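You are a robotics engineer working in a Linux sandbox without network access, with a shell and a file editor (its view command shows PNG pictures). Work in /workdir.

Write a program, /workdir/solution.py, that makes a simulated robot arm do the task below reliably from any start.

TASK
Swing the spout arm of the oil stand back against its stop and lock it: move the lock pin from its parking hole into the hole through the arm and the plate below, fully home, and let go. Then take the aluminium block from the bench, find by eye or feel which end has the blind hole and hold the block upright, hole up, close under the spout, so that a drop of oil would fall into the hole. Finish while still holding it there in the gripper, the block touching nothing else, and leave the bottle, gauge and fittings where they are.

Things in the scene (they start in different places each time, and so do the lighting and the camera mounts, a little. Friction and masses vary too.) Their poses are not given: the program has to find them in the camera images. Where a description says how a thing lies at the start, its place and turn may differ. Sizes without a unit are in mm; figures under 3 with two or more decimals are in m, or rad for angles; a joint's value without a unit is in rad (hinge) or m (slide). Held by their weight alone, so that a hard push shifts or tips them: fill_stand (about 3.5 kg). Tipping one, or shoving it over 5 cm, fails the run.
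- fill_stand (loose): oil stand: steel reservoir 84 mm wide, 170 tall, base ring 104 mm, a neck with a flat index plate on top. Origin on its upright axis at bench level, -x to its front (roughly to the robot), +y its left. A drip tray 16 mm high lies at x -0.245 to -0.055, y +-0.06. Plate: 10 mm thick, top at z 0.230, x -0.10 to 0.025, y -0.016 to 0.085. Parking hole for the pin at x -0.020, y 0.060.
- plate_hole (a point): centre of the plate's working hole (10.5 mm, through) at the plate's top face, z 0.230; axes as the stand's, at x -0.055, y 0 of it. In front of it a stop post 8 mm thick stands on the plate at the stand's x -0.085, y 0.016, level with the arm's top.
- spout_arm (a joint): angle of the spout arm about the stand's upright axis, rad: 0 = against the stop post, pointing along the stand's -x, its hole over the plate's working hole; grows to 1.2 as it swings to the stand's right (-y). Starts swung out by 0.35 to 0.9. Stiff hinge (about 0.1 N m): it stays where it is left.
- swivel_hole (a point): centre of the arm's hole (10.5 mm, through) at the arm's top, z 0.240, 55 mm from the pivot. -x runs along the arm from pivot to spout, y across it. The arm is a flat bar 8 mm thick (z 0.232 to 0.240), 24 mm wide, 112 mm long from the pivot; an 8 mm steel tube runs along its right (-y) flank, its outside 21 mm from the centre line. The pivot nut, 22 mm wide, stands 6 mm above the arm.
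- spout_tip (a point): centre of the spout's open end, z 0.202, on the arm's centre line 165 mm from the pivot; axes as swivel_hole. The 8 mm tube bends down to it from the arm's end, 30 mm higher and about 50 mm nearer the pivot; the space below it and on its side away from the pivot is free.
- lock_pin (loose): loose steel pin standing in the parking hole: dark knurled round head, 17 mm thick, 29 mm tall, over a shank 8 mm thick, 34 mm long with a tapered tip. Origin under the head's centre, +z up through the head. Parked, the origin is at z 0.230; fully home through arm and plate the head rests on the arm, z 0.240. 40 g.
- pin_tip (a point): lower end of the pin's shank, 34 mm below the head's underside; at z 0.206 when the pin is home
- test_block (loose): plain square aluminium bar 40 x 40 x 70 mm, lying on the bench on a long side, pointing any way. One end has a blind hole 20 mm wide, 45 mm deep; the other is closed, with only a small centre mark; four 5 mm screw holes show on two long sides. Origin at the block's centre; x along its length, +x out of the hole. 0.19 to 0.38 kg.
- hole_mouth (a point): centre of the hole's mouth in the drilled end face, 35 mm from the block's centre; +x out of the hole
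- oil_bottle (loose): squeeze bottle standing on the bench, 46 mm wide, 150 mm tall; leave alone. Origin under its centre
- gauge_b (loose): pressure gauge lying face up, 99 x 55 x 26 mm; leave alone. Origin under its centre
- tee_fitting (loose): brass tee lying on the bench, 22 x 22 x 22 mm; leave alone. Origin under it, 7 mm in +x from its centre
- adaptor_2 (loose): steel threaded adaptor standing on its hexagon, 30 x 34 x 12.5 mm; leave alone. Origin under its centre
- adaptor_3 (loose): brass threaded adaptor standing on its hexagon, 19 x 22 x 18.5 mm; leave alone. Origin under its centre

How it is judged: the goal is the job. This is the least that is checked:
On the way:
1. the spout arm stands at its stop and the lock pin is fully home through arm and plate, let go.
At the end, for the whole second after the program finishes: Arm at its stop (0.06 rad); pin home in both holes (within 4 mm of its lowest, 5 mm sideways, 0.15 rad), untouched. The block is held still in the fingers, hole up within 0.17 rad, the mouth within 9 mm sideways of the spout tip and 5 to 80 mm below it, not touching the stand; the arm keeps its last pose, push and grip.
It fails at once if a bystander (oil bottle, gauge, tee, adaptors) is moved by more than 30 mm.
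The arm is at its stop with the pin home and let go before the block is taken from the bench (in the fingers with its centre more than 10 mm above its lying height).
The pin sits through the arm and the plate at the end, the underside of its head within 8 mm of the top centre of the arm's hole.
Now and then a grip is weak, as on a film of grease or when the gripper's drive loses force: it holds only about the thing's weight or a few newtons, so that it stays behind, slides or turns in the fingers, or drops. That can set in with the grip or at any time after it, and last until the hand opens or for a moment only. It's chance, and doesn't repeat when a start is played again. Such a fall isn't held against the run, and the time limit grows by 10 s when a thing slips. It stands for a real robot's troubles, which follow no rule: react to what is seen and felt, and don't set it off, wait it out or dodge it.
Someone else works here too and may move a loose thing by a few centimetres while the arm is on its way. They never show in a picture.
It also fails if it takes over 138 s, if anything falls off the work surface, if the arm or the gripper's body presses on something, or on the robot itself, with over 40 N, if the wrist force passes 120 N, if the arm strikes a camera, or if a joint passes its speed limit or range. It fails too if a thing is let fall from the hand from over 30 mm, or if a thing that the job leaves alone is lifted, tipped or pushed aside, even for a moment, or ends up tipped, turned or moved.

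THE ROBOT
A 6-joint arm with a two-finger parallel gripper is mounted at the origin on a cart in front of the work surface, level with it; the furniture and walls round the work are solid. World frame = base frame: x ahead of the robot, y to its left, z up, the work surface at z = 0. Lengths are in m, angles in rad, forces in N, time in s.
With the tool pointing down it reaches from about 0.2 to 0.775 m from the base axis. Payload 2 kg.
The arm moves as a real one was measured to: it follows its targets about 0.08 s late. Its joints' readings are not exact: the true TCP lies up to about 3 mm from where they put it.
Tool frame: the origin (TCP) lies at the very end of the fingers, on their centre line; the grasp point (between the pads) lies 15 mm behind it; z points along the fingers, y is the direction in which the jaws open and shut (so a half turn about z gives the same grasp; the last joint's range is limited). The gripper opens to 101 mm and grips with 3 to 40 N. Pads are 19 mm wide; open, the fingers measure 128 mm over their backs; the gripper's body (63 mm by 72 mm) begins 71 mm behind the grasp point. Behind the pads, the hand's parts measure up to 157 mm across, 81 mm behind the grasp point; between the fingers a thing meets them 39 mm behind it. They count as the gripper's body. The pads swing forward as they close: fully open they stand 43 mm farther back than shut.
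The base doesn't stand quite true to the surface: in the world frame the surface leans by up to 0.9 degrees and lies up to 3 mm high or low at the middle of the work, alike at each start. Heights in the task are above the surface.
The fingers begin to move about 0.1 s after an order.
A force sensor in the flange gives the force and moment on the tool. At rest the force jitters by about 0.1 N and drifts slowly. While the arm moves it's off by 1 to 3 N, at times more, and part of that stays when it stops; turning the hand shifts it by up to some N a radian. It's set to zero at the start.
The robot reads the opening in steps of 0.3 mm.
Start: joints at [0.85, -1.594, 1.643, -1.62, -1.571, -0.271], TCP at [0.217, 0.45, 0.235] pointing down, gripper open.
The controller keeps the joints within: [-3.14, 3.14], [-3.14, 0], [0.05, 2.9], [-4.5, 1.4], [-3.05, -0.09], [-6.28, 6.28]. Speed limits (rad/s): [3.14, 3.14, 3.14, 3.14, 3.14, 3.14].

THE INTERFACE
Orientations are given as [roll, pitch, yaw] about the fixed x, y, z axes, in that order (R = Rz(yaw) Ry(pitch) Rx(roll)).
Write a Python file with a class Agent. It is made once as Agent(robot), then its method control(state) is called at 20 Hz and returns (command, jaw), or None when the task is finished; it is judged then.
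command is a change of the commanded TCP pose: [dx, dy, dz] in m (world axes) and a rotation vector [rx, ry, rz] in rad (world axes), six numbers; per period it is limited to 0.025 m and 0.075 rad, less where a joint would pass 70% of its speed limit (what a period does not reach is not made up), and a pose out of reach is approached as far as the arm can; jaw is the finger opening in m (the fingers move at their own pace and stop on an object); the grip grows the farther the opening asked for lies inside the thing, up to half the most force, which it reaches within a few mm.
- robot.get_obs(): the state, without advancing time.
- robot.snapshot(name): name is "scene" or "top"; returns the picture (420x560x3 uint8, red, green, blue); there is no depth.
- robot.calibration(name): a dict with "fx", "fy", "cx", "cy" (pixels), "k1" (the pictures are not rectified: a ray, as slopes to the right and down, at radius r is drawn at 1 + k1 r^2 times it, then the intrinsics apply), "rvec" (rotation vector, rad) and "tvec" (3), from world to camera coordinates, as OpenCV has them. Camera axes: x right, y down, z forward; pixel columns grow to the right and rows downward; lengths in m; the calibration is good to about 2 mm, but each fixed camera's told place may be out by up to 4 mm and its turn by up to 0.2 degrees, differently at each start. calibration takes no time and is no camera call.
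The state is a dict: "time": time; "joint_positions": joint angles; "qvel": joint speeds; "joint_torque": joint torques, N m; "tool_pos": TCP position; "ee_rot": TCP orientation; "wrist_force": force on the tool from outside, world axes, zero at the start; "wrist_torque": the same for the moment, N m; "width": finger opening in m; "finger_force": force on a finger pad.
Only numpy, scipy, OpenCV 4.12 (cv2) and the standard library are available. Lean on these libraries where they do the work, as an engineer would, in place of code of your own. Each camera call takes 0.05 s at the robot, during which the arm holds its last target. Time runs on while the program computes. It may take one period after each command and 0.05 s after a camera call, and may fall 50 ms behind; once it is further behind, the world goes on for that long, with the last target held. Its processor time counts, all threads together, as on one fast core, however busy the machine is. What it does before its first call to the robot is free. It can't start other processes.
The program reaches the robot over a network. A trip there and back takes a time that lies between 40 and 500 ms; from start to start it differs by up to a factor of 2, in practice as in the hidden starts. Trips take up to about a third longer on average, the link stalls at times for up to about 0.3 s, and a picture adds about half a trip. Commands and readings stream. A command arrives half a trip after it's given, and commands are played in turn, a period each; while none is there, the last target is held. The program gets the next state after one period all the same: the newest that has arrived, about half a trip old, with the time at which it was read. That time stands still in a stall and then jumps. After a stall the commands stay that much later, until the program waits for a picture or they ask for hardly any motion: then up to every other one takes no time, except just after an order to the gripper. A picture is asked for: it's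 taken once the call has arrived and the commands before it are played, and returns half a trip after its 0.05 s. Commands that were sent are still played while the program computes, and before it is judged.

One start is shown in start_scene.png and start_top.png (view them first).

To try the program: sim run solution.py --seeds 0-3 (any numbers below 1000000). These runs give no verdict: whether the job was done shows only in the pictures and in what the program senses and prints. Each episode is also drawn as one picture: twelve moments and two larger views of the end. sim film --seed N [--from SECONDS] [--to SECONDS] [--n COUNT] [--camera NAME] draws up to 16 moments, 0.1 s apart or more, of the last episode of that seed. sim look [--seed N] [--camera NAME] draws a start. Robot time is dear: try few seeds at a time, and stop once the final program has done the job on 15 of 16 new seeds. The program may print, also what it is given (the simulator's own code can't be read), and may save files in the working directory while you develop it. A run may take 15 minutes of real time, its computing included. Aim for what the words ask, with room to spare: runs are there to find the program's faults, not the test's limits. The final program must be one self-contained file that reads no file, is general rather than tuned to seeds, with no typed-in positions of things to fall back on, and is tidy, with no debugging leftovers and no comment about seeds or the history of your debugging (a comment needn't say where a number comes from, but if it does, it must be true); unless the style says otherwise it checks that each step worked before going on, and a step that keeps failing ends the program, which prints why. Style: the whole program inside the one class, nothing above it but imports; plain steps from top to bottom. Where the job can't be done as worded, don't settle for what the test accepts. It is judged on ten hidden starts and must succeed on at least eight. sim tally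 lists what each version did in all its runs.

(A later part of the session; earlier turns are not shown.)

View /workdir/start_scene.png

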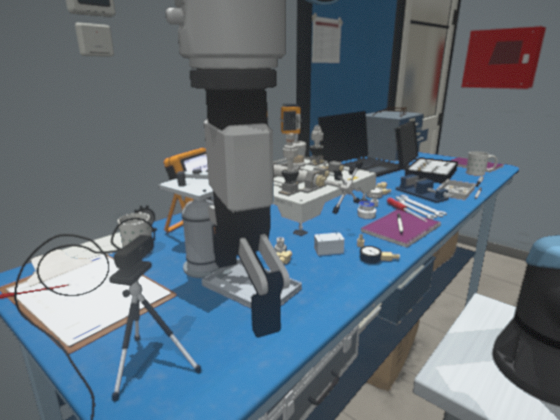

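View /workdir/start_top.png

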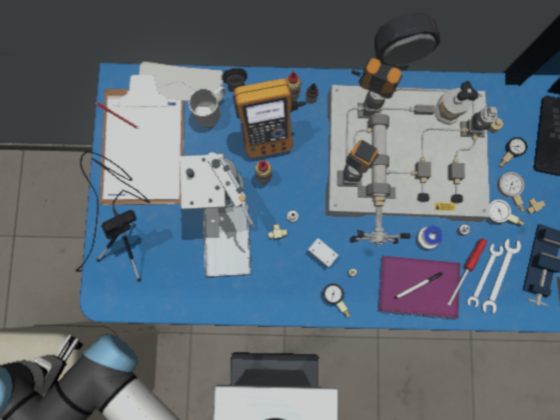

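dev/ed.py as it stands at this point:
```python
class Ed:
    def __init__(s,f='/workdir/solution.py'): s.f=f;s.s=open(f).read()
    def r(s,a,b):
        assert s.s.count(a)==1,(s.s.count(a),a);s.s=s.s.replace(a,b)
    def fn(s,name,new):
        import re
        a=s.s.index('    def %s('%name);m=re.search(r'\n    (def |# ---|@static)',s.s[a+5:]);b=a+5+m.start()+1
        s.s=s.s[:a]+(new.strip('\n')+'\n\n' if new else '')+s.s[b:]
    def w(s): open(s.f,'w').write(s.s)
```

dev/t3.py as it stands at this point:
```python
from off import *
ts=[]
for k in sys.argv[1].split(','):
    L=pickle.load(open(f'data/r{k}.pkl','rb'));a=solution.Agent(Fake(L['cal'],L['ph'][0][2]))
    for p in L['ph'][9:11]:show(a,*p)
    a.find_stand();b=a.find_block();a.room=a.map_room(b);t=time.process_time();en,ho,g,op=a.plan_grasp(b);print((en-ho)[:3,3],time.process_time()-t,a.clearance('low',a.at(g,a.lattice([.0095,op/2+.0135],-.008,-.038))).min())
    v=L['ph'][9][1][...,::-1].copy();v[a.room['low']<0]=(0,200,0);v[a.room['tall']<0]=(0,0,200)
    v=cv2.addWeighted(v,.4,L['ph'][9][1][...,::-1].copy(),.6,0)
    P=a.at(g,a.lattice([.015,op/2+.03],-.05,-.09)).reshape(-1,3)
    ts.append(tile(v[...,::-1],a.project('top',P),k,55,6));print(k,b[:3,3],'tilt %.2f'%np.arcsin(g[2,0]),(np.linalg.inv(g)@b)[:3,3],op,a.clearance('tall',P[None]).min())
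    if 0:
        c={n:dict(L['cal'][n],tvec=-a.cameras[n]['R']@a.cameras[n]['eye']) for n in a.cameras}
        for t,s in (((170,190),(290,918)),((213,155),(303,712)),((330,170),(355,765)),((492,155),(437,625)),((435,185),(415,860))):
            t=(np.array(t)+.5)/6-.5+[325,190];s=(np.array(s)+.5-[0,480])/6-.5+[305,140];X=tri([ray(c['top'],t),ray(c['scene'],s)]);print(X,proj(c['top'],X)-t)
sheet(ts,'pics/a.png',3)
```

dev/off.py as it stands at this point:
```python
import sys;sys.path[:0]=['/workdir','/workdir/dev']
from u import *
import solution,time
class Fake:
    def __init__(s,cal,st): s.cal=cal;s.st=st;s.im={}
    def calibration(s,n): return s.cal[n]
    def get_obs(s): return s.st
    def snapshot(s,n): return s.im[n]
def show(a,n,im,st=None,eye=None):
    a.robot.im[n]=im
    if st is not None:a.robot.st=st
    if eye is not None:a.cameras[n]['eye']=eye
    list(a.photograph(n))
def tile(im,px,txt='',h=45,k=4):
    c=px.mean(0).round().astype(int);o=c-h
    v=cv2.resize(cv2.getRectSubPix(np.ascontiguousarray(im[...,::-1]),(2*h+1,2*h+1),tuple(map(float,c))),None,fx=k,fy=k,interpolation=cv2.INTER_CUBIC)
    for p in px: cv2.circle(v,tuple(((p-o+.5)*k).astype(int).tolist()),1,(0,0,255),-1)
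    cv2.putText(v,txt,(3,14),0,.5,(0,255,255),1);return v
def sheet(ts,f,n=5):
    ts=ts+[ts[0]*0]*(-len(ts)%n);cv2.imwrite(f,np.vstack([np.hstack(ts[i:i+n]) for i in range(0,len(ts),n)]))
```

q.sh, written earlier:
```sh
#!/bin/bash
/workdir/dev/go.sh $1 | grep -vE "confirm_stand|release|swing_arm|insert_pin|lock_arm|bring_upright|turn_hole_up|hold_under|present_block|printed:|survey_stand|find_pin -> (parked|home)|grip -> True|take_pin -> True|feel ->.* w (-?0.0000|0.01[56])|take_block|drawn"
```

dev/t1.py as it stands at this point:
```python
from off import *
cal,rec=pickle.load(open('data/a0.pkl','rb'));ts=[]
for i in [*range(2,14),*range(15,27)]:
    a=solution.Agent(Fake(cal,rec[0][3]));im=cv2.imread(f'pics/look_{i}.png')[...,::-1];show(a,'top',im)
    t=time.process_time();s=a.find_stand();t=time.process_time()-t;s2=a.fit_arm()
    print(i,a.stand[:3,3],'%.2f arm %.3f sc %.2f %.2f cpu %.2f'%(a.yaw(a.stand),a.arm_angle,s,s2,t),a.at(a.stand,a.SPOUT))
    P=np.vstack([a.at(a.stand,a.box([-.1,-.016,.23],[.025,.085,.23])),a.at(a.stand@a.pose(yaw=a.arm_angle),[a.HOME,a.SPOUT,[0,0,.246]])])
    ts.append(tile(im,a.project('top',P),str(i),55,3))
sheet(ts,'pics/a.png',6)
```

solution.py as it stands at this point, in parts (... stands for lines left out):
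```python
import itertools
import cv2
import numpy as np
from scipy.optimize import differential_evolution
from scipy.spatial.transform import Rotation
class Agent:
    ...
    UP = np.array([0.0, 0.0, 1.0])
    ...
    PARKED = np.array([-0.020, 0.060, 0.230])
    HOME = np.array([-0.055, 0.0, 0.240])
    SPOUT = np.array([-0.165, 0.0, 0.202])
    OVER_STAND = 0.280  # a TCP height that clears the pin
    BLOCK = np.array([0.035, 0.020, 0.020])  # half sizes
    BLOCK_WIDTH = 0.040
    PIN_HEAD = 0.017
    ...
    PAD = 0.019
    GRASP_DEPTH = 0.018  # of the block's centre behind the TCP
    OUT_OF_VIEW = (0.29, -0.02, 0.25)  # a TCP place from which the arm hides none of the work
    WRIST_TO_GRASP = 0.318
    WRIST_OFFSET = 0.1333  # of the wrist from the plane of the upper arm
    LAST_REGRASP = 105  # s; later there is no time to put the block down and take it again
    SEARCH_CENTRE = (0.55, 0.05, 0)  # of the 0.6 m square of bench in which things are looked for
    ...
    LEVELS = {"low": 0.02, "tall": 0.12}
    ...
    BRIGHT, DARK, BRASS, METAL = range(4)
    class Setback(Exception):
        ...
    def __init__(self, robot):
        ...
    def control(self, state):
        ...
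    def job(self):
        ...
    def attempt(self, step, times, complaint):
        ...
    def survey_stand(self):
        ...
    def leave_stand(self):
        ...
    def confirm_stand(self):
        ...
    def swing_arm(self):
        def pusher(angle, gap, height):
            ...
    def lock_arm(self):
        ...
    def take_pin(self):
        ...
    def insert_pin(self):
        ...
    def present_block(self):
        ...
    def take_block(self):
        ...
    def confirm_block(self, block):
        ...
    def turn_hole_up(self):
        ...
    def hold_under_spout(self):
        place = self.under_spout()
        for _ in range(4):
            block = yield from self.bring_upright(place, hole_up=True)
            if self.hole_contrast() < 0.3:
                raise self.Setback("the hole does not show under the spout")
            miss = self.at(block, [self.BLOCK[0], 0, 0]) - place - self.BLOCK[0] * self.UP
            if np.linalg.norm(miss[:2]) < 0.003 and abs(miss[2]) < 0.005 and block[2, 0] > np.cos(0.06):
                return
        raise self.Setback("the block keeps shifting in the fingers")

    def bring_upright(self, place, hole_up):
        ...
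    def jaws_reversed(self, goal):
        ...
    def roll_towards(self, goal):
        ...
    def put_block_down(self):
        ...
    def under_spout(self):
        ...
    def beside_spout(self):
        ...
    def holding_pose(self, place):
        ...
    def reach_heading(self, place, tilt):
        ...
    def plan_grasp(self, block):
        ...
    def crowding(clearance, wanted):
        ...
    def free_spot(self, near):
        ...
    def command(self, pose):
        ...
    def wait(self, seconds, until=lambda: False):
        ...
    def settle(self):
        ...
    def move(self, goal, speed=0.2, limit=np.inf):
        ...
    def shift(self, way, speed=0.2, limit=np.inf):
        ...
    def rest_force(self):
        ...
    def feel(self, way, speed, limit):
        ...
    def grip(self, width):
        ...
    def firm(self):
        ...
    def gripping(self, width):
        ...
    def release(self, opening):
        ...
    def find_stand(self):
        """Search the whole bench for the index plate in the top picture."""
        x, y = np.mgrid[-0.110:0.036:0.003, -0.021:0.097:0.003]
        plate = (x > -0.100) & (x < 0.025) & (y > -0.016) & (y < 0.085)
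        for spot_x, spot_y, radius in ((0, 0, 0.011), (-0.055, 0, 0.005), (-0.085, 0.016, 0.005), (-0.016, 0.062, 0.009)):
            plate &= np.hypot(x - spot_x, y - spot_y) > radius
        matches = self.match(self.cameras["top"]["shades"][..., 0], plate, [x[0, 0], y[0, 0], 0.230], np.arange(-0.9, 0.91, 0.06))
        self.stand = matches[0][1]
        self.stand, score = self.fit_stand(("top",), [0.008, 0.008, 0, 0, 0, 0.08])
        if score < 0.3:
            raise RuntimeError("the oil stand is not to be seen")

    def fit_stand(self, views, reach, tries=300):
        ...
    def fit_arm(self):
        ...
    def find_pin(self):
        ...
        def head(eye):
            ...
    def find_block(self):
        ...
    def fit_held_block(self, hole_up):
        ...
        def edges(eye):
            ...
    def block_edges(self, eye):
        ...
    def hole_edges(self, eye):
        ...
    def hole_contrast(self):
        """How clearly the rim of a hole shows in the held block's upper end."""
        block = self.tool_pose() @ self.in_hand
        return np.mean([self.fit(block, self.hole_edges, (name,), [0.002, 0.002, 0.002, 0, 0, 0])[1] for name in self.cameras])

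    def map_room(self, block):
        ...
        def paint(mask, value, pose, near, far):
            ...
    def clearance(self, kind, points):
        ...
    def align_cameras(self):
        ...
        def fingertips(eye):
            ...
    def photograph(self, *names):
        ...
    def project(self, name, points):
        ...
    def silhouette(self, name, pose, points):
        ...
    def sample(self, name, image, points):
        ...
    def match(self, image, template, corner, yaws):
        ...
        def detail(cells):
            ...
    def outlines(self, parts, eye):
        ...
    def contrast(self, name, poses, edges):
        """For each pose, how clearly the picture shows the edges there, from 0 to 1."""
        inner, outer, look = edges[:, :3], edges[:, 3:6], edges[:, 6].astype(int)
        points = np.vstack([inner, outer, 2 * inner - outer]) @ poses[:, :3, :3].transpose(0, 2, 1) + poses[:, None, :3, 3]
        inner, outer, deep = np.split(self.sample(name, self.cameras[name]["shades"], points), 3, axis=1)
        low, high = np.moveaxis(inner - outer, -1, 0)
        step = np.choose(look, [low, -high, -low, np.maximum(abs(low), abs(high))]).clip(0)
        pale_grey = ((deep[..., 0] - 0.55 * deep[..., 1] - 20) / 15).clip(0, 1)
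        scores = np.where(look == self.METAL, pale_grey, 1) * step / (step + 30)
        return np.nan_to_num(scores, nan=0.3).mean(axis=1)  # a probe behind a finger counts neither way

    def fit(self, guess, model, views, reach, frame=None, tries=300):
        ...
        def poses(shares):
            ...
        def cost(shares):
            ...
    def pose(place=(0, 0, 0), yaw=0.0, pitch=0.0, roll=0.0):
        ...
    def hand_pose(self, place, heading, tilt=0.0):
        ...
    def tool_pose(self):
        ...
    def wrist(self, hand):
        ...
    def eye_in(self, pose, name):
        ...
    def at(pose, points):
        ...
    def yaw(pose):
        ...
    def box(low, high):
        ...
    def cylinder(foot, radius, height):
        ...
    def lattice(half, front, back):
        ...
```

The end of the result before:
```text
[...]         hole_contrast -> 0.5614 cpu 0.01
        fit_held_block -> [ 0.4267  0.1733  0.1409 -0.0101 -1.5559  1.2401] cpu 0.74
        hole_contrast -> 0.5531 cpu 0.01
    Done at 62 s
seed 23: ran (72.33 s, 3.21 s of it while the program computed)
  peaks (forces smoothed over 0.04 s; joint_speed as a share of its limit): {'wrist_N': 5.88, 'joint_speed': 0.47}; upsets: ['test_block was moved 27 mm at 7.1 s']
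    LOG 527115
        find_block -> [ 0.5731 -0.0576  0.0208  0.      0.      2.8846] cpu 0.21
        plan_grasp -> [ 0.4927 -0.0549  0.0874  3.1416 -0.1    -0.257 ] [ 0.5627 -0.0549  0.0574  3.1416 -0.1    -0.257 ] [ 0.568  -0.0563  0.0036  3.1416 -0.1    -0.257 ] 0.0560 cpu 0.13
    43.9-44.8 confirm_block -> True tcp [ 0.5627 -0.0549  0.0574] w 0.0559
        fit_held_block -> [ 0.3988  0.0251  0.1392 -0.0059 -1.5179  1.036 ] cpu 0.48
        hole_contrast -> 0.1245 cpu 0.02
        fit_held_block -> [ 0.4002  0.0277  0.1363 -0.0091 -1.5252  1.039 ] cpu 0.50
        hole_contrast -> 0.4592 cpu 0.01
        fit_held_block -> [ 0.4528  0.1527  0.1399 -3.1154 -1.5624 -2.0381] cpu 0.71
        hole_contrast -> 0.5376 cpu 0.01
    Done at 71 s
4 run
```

```bash
cd /workdir/dev; python3 - <<'E'
from ed import *
e=Ed()
e.r('''        for spot_x, spot_y, radius in ((0, 0, 0.011), (-0.055, 0, 0.005), (-0.085, 0.016, 0.005), (-0.016, 0.062, 0.009)):
''','''        nut, hole, post, pin = (0, 0, 0.011), (-0.055, 0, 0.005), (-0.085, 0.016, 0.005), (-0.016, 0.062, 0.009)
        for spot_x, spot_y, radius in (nut, hole, post, pin):
''')
e.r('''        matches = self.match(self.cameras["top"]["shades"][..., 0], plate, [x[0, 0], y[0, 0], 0.230], np.arange(-0.9, 0.91, 0.06))
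        self.stand = matches[0][1]
''','''        paleness = self.cameras["top"]["shades"][..., 0]
        _, self.stand = self.match(paleness, plate, [x[0, 0], y[0, 0], 0.230], np.arange(-0.9, 0.91, 0.06))[0]
''')
e.r('''        block = self.tool_pose() @ self.in_hand
        return np.mean([self.fit(block, self.hole_edges, (name,), [0.002, 0.002, 0.002, 0, 0, 0])[1] for''','''        block, reach = self.tool_pose() @ self.in_hand, [0.002, 0.002, 0.002, 0, 0, 0]
        return np.mean([self.fit(block, self.hole_edges, (name,), reach)[1] for''')
e.r('''        points = np.vstack([inner, outer, 2 * inner - outer]) @ poses''','''        probes = np.vstack([inner, outer, 2 * inner - outer])
        points = probes @ poses''')
e.r('''block[2, 0] > np.cos(0.06):
                return
''','''block[2, 0] > np.cos(0.06):
                print(f"The hole is {25 - 1000 * miss[2]:.0f} mm below the spout, "
                      f"{1000 * np.linalg.norm(miss[:2]):.1f} mm aside")
                return
''')
e.w()
E
cd ..; sim run solution.py --seeds 100-103 | tee data/final.log; sim run solution.py --seeds 104-107 | tee -a data/final.log
cat > dev/ends.py <<'E'
import cv2,re,sys,numpy as np
f=re.findall(r'seed (\d+) drawn, picture: (\S+)',open('data/final.log').read())[int(sys.argv[1]):int(sys.argv[2])];ts=[]
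for s,p in f:
    a=cv2.imread(p);t=cv2.resize(np.hstack([a[810:1010,180:350],a[830:1030,770:950]]),None,fx=1.9,fy=1.9,interpolation=cv2.INTER_CUBIC);cv2.putText(t,s,(5,20),0,.7,(0,255,255),2);ts.append(t)
ts+=[ts[0]*0]*(-len(ts)%3);cv2.imwrite('pics/a.png',np.vstack([np.hstack(ts[i:i+3]) for i in range(0,len(ts),3)]))
E
python3 dev/ends.py 0 8
```

View /workdir/pics/a.png

```text
seed 100: ran (64.72 s, 2.77 s of it while the program computed)
  peaks (forces smoothed over 0.04 s; joint_speed as a share of its limit): {'wrist_N': 5.77, 'joint_speed': 0.54}
  printed:
    The hole is 26 mm below the spout, 0.6 mm aside
    Done at 63 s
seed 101: ran (58.59 s, 2.21 s of it while the program computed)
  peaks (forces smoothed over 0.04 s; joint_speed as a share of its limit): {'wrist_N': 4.91, 'joint_speed': 0.48}
  printed:
    The hole is 26 mm below the spout, 0.4 mm aside
    Done at 57 s
seed 102: ran (66.29 s, 2.63 s of it while the program computed)
  peaks (forces smoothed over 0.04 s; joint_speed as a share of its limit): {'wrist_N': 6.49, 'joint_speed': 0.46}; upsets: ['test_block was moved 26 mm at 8.8 s']
  printed:
    The hole is 25 mm below the spout, 0.5 mm aside
    Done at 65 s
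seed 103: stopped at 53.33 s: the arm or the gripper's body pressed on something with over 40 N (gripper body/arm wrist3 on pressure_pump_c2) (53.33 s, 1.32 s of it while the program computed)
  peaks (forces smoothed over 0.04 s; joint_speed as a share of its limit): {'wrist_N': 41.74, 'joint_speed': 0.38}; upsets: ['test_block was moved 18 mm at 41.4 s']
  printed:
    Setback at 46 s: the block has been moved
seed 100 drawn, picture: /workdir/pics/film_33_100.png
seed 101 drawn, picture: /workdir/pics/film_33_101.png
seed 102 drawn, picture: /workdir/pics/film_33_102.png
seed 103 drawn, picture: /workdir/pics/film_33_103.png
4 run
seed 104: ran (63.33 s, 2.82 s of it while the program computed)
  peaks (forces smoothed over 0.04 s; joint_speed as a share of its limit): {'wrist_N': 5.6, 'joint_speed': 0.46}
  printed:
    The hole is 26 mm below the spout, 0.2 mm aside
    Done at 62 s
seed 105: ran (69.04 s, 2.78 s of it while the program computed)
  peaks (forces smoothed over 0.04 s; joint_speed as a share of its limit): {'wrist_N': 7.05, 'joint_speed': 0.46}; upsets: ['test_block was moved 29 mm at 42.9 s']
  printed:
    Setback at 47 s: the block has been moved
    The hole is 26 mm below the spout, 0.5 mm aside
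    Done at 68 s
seed 106: ran (76.73 s, 2.63 s of it while the program computed)
  peaks (forces smoothed over 0.04 s; joint_speed as a share of its limit): {'wrist_N': 6.4, 'joint_speed': 0.47}
  printed:
    Setback at 51 s: the block slipped out on lifting
    The hole is 26 mm below the spout, 0.5 mm aside
    Done at 75 s
seed 107: ran (64.97 s, 2.79 s of it while the program computed)
  peaks (forces smoothed over 0.04 s; joint_speed as a share of its limit): {'wrist_N': 6.62, 'joint_speed': 0.47}
  printed:
    The hole is 26 mm below the spout, 0.6 mm aside
    Done at 64 s
seed 104 drawn, picture: /workdir/pics/film_37_104.png
seed 105 drawn, picture: /workdir/pics/film_37_105.png
seed 106 drawn, picture: /workdir/pics/film_37_106.png
seed 107 drawn, picture: /workdir/pics/film_37_107.png
4 run
```

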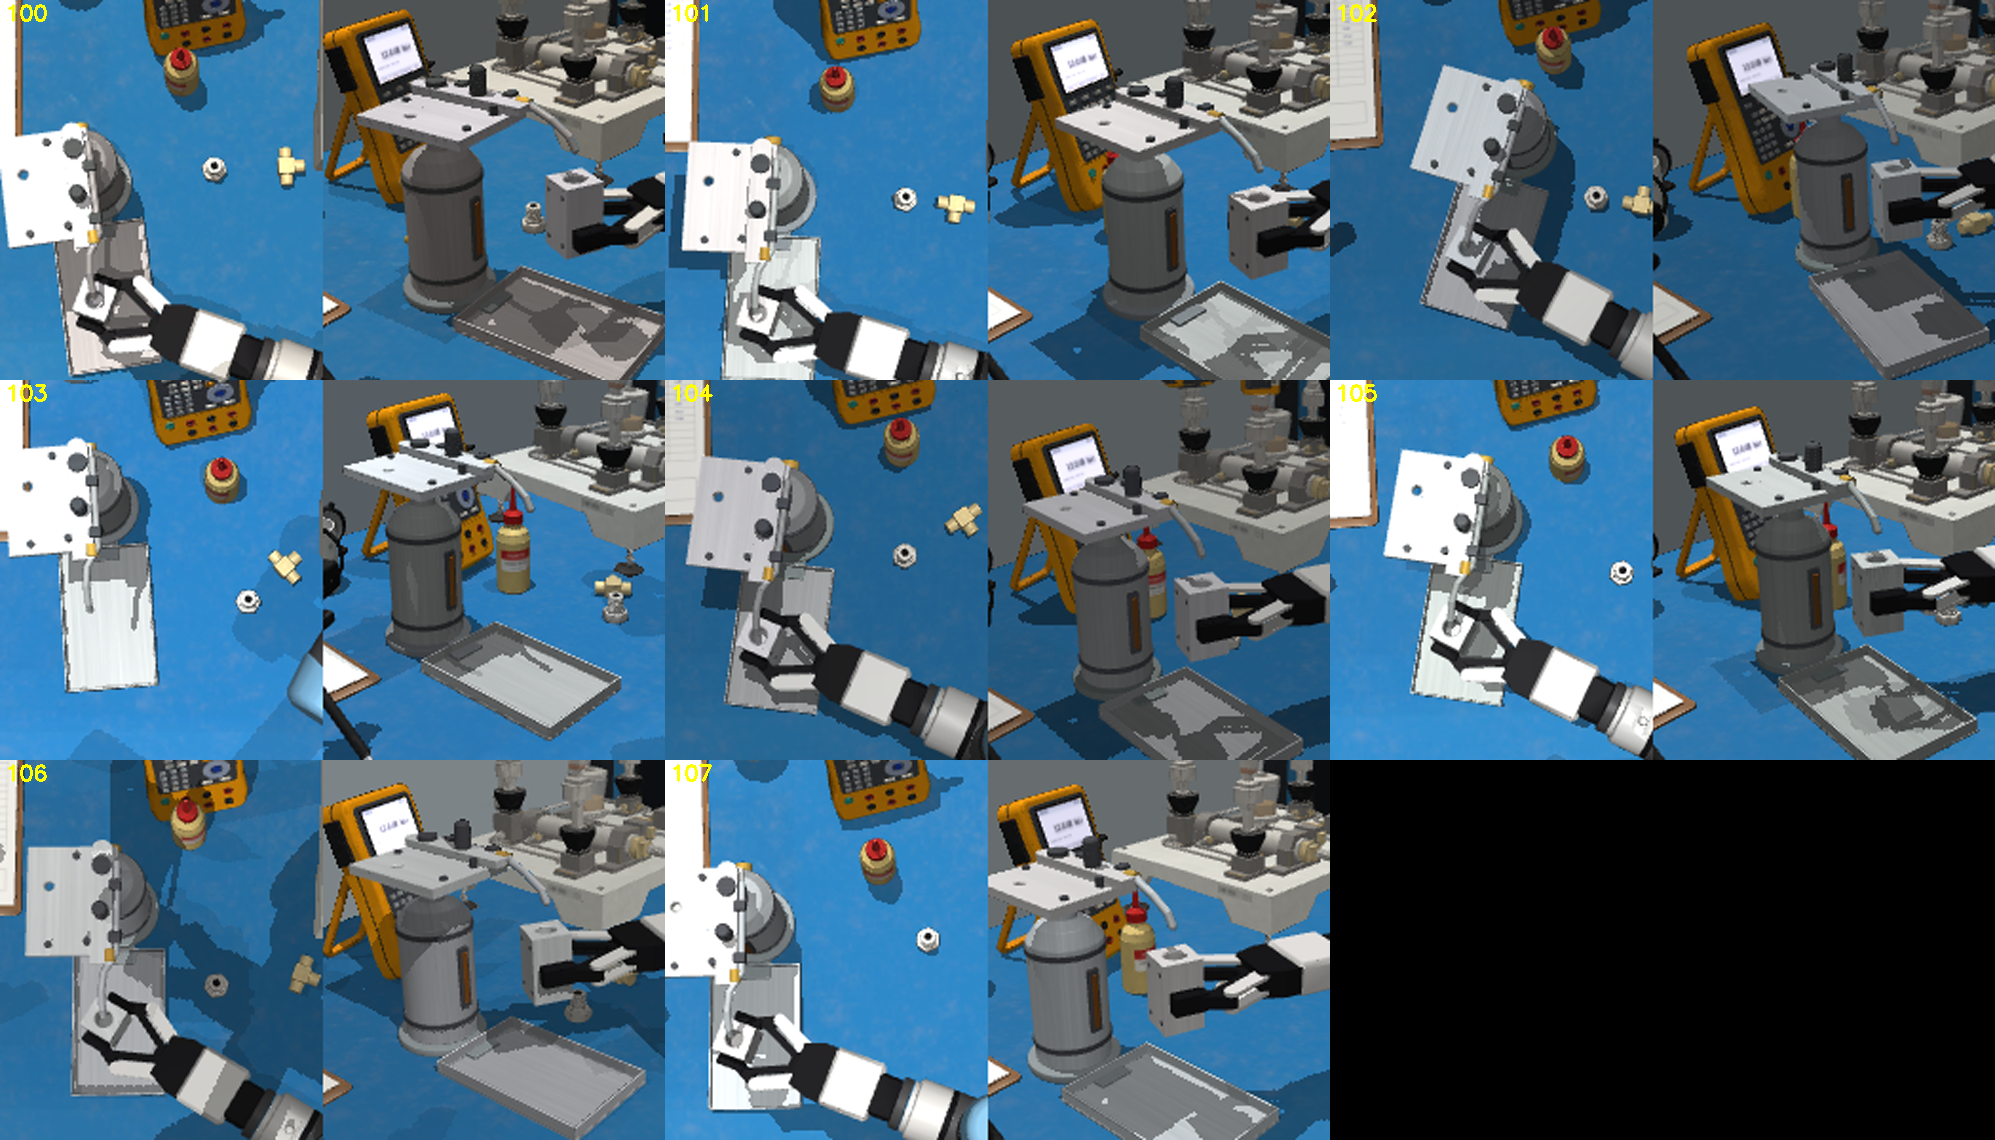

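```bash
cd /workdir; cat > dev/x4.py <<'E'
_c=Agent.control
def control(s,st):
    if np.linalg.norm(st['wrist_force'])>12 or (len(s.doubts) and st['tool_pos'][2]<.06 and st['width']>.045 and int(st['time']*20)%4==0): print('F',st['time'],st['tool_pos'],st['wrist_force'],st['wrist_torque'])
    return _c(s,st)
Agent.control=control
E
X=dev/x4.py dev/q.sh 103 | cut -c1-220 | tee data/o; python3 dev/t3.py $(grep LOG data/o | awk '{print $2}')
```

View /workdir/pics/film_33_103.png

```text
seed 103: stopped at 53.39 s: the arm or the gripper's body pressed on something with over 40 N (gripper body/arm wrist3 on pressure_pump_c2) (53.39 s, 1.59 s of it while the program computed)
  peaks (forces smoothed over 0.04 s; joint_speed as a share of its limit): {'wrist_N': 41.02, 'joint_speed': 0.38}; upsets: ['test_block was moved 18 mm at 41.4 s']
    LOG 401623
        find_block -> [ 0.5299 -0.1651  0.0222  0.      0.      2.1768] cpu 0.21
        plan_grasp -> [ 0.4479 -0.1479  0.0842  3.1416  0.     -0.9648] [ 0.5179 -0.1479  0.0542  3.1416  0.     -0.9648] [ 0.5179 -0.1479  0.0042  3.1416  0.     -0.9648] 0.0500 cpu 0.12
    43.4-44.1 confirm_block -> False tcp [ 0.5179 -0.1479  0.0542] w 0.0500
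    F 44.4333 [ 0.5179 -0.1479  0.0542] [-3.0151 -0.9948 -0.5364] [-0.0246  0.1168 -0.0779]
    F 44.625 [ 0.5179 -0.1479  0.0542] [-3.1982 -0.8903 -0.5061] [-0.0282  0.1057 -0.0673]
    F 44.8083 [ 0.5179 -0.1479  0.0542] [-3.2733 -0.8729 -0.7069] [-0.017   0.1135 -0.0592]
    F 45.0083 [ 0.5179 -0.1478  0.0544] [-3.3242 -0.7781 -0.9686] [-0.0219  0.1224 -0.0955]
    F 45.0417 [ 0.5178 -0.1478  0.0549] [-3.2867 -0.6098 -1.9349] [-0.0246  0.1174 -0.0684]
    Setback at 46 s: the block has been moved
        find_block -> [ 0.5283 -0.1806  0.0232  0.      0.      2.1844] cpu 0.21
        plan_grasp -> [ 0.4462 -0.1634  0.0852  3.1416  0.     -0.9572] [ 0.5162 -0.1634  0.0552  3.1416  0.     -0.9572] [ 0.5162 -0.1634  0.0052  3.1416  0.     -0.9572] 0.0500 cpu 0.13
1 run
[-0.07  0.    0.03] 0.2753007999999999 0.027997136278265024
401623 [ 0.5299 -0.1654  0.0218] tilt 0.00 [ 0.021  0.    -0.018] 0.05 0.00947442546069297
```

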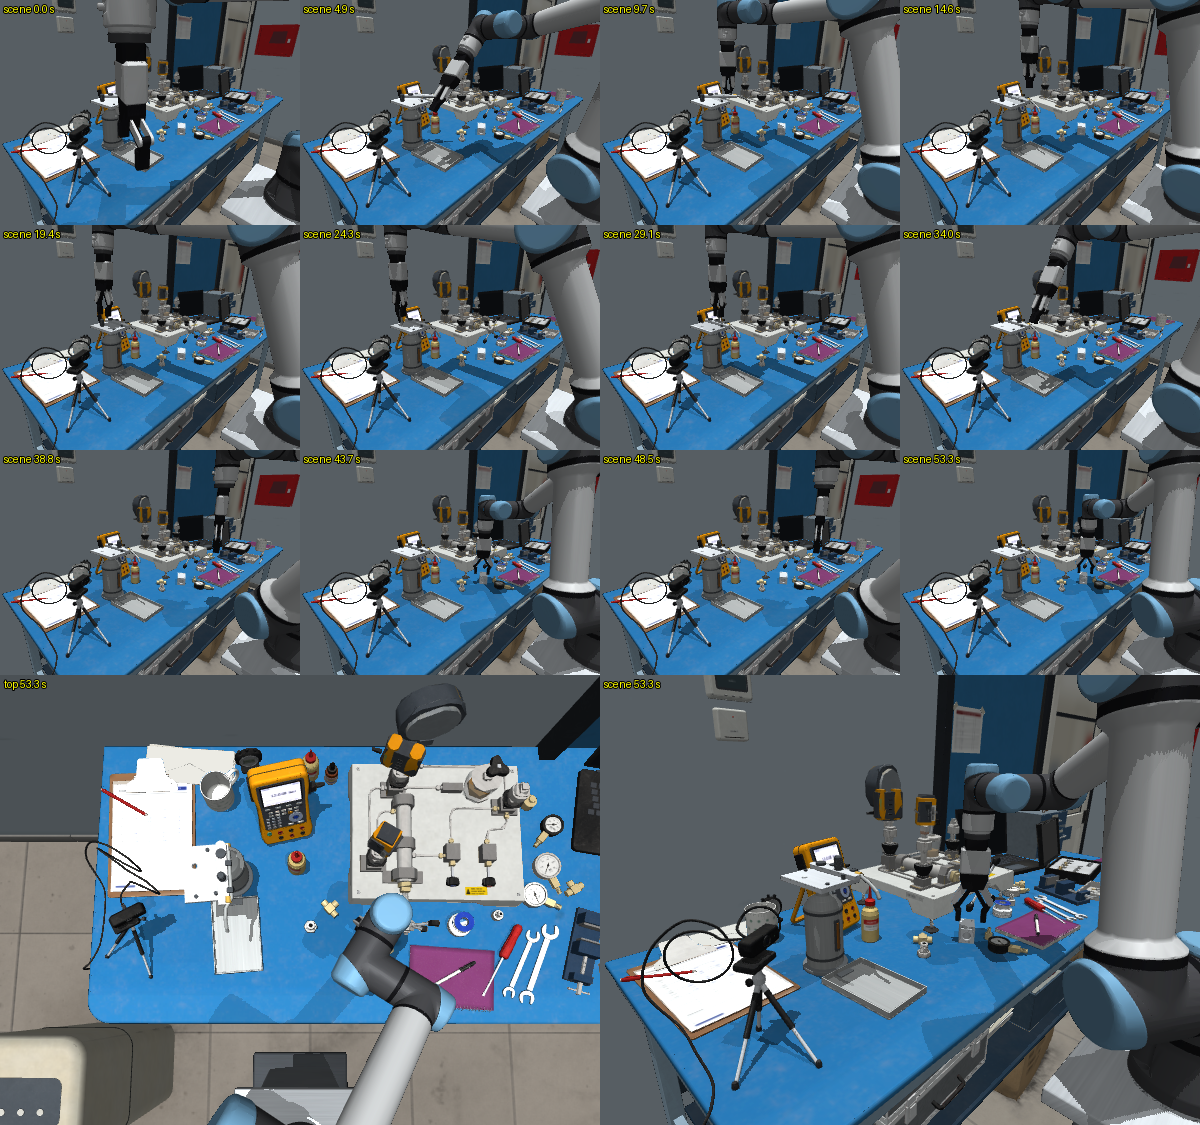

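```bash
cd /workdir/dev; python3 - <<'E'
from ed import *
e=Ed()
e.r('''        paint(low, 0, block, -self.BLOCK - 0.004, self.BLOCK + 0.004)
''','')
e.r('''        red_cap = (''','''        own = np.zeros_like(low)
        paint(own, 1, block, -self.BLOCK - 0.004, self.BLOCK + 0.004)
        overhang = low & (blue < 0.35 * np.median(blue[own > 0]))  # black knobs may hide part of the block
        tall &= (1 - own) | cv2.dilate(overhang, np.ones((3, 3), np.uint8))
        low &= 1 - own
        red_cap = (''')
e.w()
E
cd ..; cat > dev/t6.py <<'E'
from off import *
import glob
ts=[]
for f in sorted(glob.glob('data/r*.pkl')):
  L=pickle.load(open(f,'rb'))
  for i in sorted({x[1] for x in L['fit'] if x[0]=='find_block' and L['ph'][x[1]][0]=='top'}|({len(L['ph'])-2} if '401623' in f else set())):
    a=solution.Agent(Fake(L['cal'],L['ph'][0][2]))
    for p in L['ph'][i:i+2]:show(a,*p)
    a.find_stand();b=a.find_block();a.room=a.map_room(b);en,ho,g,op=a.plan_grasp(b)
    K=a.lattice([.016,op/2+.031],-.045,-.09);B=a.lattice([.032,.036],-.1,-.21);H=np.vstack([K,B])
    c=min(a.clearance('tall',a.at(p,H)).min() for p in (g,*np.linspace(ho,en,8)));lo=a.clearance('low',a.at(g,a.lattice([.0095,op/2+.0135],-.008,-.038))).min()
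    print(f[5:-4],i,b[:2,3],'yaw %.2f tilt %.2f off %.3f'%(a.yaw(b),np.arcsin(g[2,0]),(np.linalg.inv(b)@g)[0,3]),op,(en-ho)[:2,3],'tall %.4f low %.4f'%(c,lo))
    if c<.018:
        im=L['ph'][i][1];v=im.copy();v[a.room['low']<0]=(0,200,0);v[a.room['tall']<0]=(255,0,0)
        ts.append(tile(cv2.addWeighted(v,.4,im,.6,0),a.project('top',(a.at(g,H)*[1,1,0]+[0,0,.12]).reshape(-1,3)),f[5:-4],45,5))
sheet(ts,'pics/a.png',4)
E
python3 dev/t6.py
```

View /workdir/pics/a.png

```text
r188515 9 [0.5316 0.0044] yaw 2.32 tilt 0.00 off 0.000 0.056 [-0.07  0.  ] tall 0.0302 low 0.0248
r188515 12 [0.5626 0.0206] yaw 2.33 tilt 0.00 off 0.000 0.056 [ 0.   -0.06] tall 0.0151 low 0.0341
r188515 15 [0.3989 0.0623] yaw 1.11 tilt 0.00 off -0.000 0.056 [-0.07  0.  ] tall 0.0680 low 0.0487
r188515 17 [0.4268 0.1889] yaw 1.11 tilt 0.25 off -0.017 0.05 [-0.07  0.  ] tall 0.0039 low 0.0178
r212054 15 [0.4592 0.0582] yaw 0.01 tilt 0.00 off -0.007 0.05 [ 0.   -0.06] tall 0.0081 low 0.0525
r217791 9 [ 0.4931 -0.1111] yaw 0.18 tilt 0.00 off -0.014 0.056 [-0.07  0.  ] tall 0.0148 low 0.0216
r294226 9 [ 0.5085 -0.1281] yaw 2.18 tilt 0.00 off 0.007 0.056 [-0.07  0.  ] tall 0.0201 low 0.0313
r294226 12 [ 0.4892 -0.1387] yaw 2.19 tilt 0.00 off 0.000 0.056 [-0.07  0.  ] tall 0.0156 low 0.0368
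r29960 9 [ 0.5293 -0.1068] yaw 1.84 tilt -0.25 off -0.011 0.056 [-0.07  0.  ] tall 0.0065 low 0.0042
r29960 12 [ 0.4101 -0.0359] yaw 0.85 tilt 0.00 off -0.000 0.056 [-0.07  0.  ] tall 0.1058 low 0.0363
r29960 14 [ 0.4131 -0.0301] yaw 0.88 tilt 0.85 off -0.001 0.056 [-0.07  0.  ] tall 0.1127 low 0.0296
r354984 9 [ 0.4583 -0.1301] yaw 3.13 tilt 0.00 off 0.000 0.056 [-0.07  0.  ] tall 0.0299 low 0.0502
r354984 12 [ 0.4409 -0.1572] yaw 0.00 tilt 0.00 off 0.000 0.056 [-0.07  0.  ] tall 0.0453 low 0.0224
r374013 9 [ 0.4925 -0.1308] yaw 2.04 tilt -0.00 off -0.000 0.056 [-0.07  0.  ] tall 0.0207 low 0.0101
r401623 9 [ 0.5299 -0.1654] yaw 2.17 tilt 0.25 off 0.017 0.056 [-0.07  0.  ] tall 0.0101 low 0.0236
r401623 12 [ 0.5295 -0.1824] yaw 2.18 tilt 0.25 off 0.017 0.056 [-0.07  0.  ] tall -0.0013 low 0.0098
r402365 9 [ 0.4269 -0.051 ] yaw 1.55 tilt 0.00 off 0.000 0.056 [-0.07  0.  ] tall 0.1018 low 0.0537
r402365 12 [ 0.4359 -0.0382] yaw 1.56 tilt 0.00 off 0.000 0.056 [-0.07  0.  ] tall 0.1004 low 0.0486
r425090 9 [ 0.4798 -0.1395] yaw 2.48 tilt 0.00 off 0.000 0.056 [-0.07  0.  ] tall 0.0231 low 0.0338
r435967 9 [ 0.5188 -0.1066] yaw 0.62 tilt 0.00 off 0.000 0.05 [-0.07  0.  ] tall 0.0154 low 0.0444
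r435967 12 [ 0.5146 -0.1008] yaw 0.63 tilt 0.00 off 0.000 0.056 [-0.07  0.  ] tall 0.0170 low 0.0440
r481644 9 [ 0.4417 -0.1743] yaw 1.04 tilt 0.00 off 0.000 0.056 [-0.07  0.  ] tall 0.0183 low 0.0154
r527115 9 [ 0.573  -0.0575] yaw 2.88 tilt 0.10 off 0.005 0.056 [-0.07  0.  ] tall 0.0154 low 0.0349
r556737 9 [ 0.5378 -0.105 ] yaw -3.05 tilt 0.00 off 0.007 0.05 [-0.07  0.  ] tall 0.0140 low 0.0414
r584398 9 [0.4531 0.0122] yaw 2.31 tilt 0.00 off 0.000 0.056 [-0.07  0.  ] tall 0.0378 low 0.0490
r584398 12 [0.3988 0.047 ] yaw 1.09 tilt 0.00 off -0.000 0.056 [-0.07  0.  ] tall 0.0752 low 0.0447
r584398 14 [0.4212 0.1713] yaw 1.08 tilt 0.85 off -0.001 0.056 [-0.07  0.  ] tall 0.0189 low 0.0099
r584398 19 [0.3996 0.0464] yaw 1.10 tilt -0.00 off -0.000 0.056 [-0.07  0.  ] tall 0.0745 low 0.0451
r621276 9 [ 0.4287 -0.0207] yaw 1.80 tilt 0.00 off -0.000 0.056 [-0.07  0.  ] tall 0.0897 low 0.0478
r718358 9 [ 0.5086 -0.1428] yaw 0.89 tilt 0.00 off 0.021 0.056 [-0.05  0.05] tall 0.0036 low 0.0277
r718358 18 [ 0.412  -0.1108] yaw 0.85 tilt 0.00 off -0.000 0.056 [-0.07  0.  ] tall 0.0635 low 0.0384
r90772 9 [ 0.4414 -0.1198] yaw 1.42 tilt 0.00 off 0.000 0.056 [-0.07  0.  ] tall 0.0360 low 0.0552
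r90772 12 [ 0.4202 -0.1042] yaw 1.42 tilt 0.00 off -0.000 0.056 [-0.07  0.  ] tall 0.0608 low 0.0616
r93398 9 [ 0.5075 -0.0882] yaw 2.22 tilt 0.00 off -0.000 0.056 [-0.07  0.  ] tall 0.0342 low 0.0748
r93398 12 [ 0.5239 -0.0971] yaw 2.21 tilt 0.00 off -0.000 0.056 [-0.07  0.  ] tall 0.0165 low 0.0570
r96159 9 [ 0.5149 -0.1491] yaw 1.96 tilt 0.00 off 0.021 0.056 [-0.07  0.  ] tall 0.0156 low 0.0114
r96159 12 [ 0.5022 -0.1272] yaw 1.96 tilt 0.00 off 0.000 0.056 [-0.07  0.  ] tall 0.0204 low 0.0146
```

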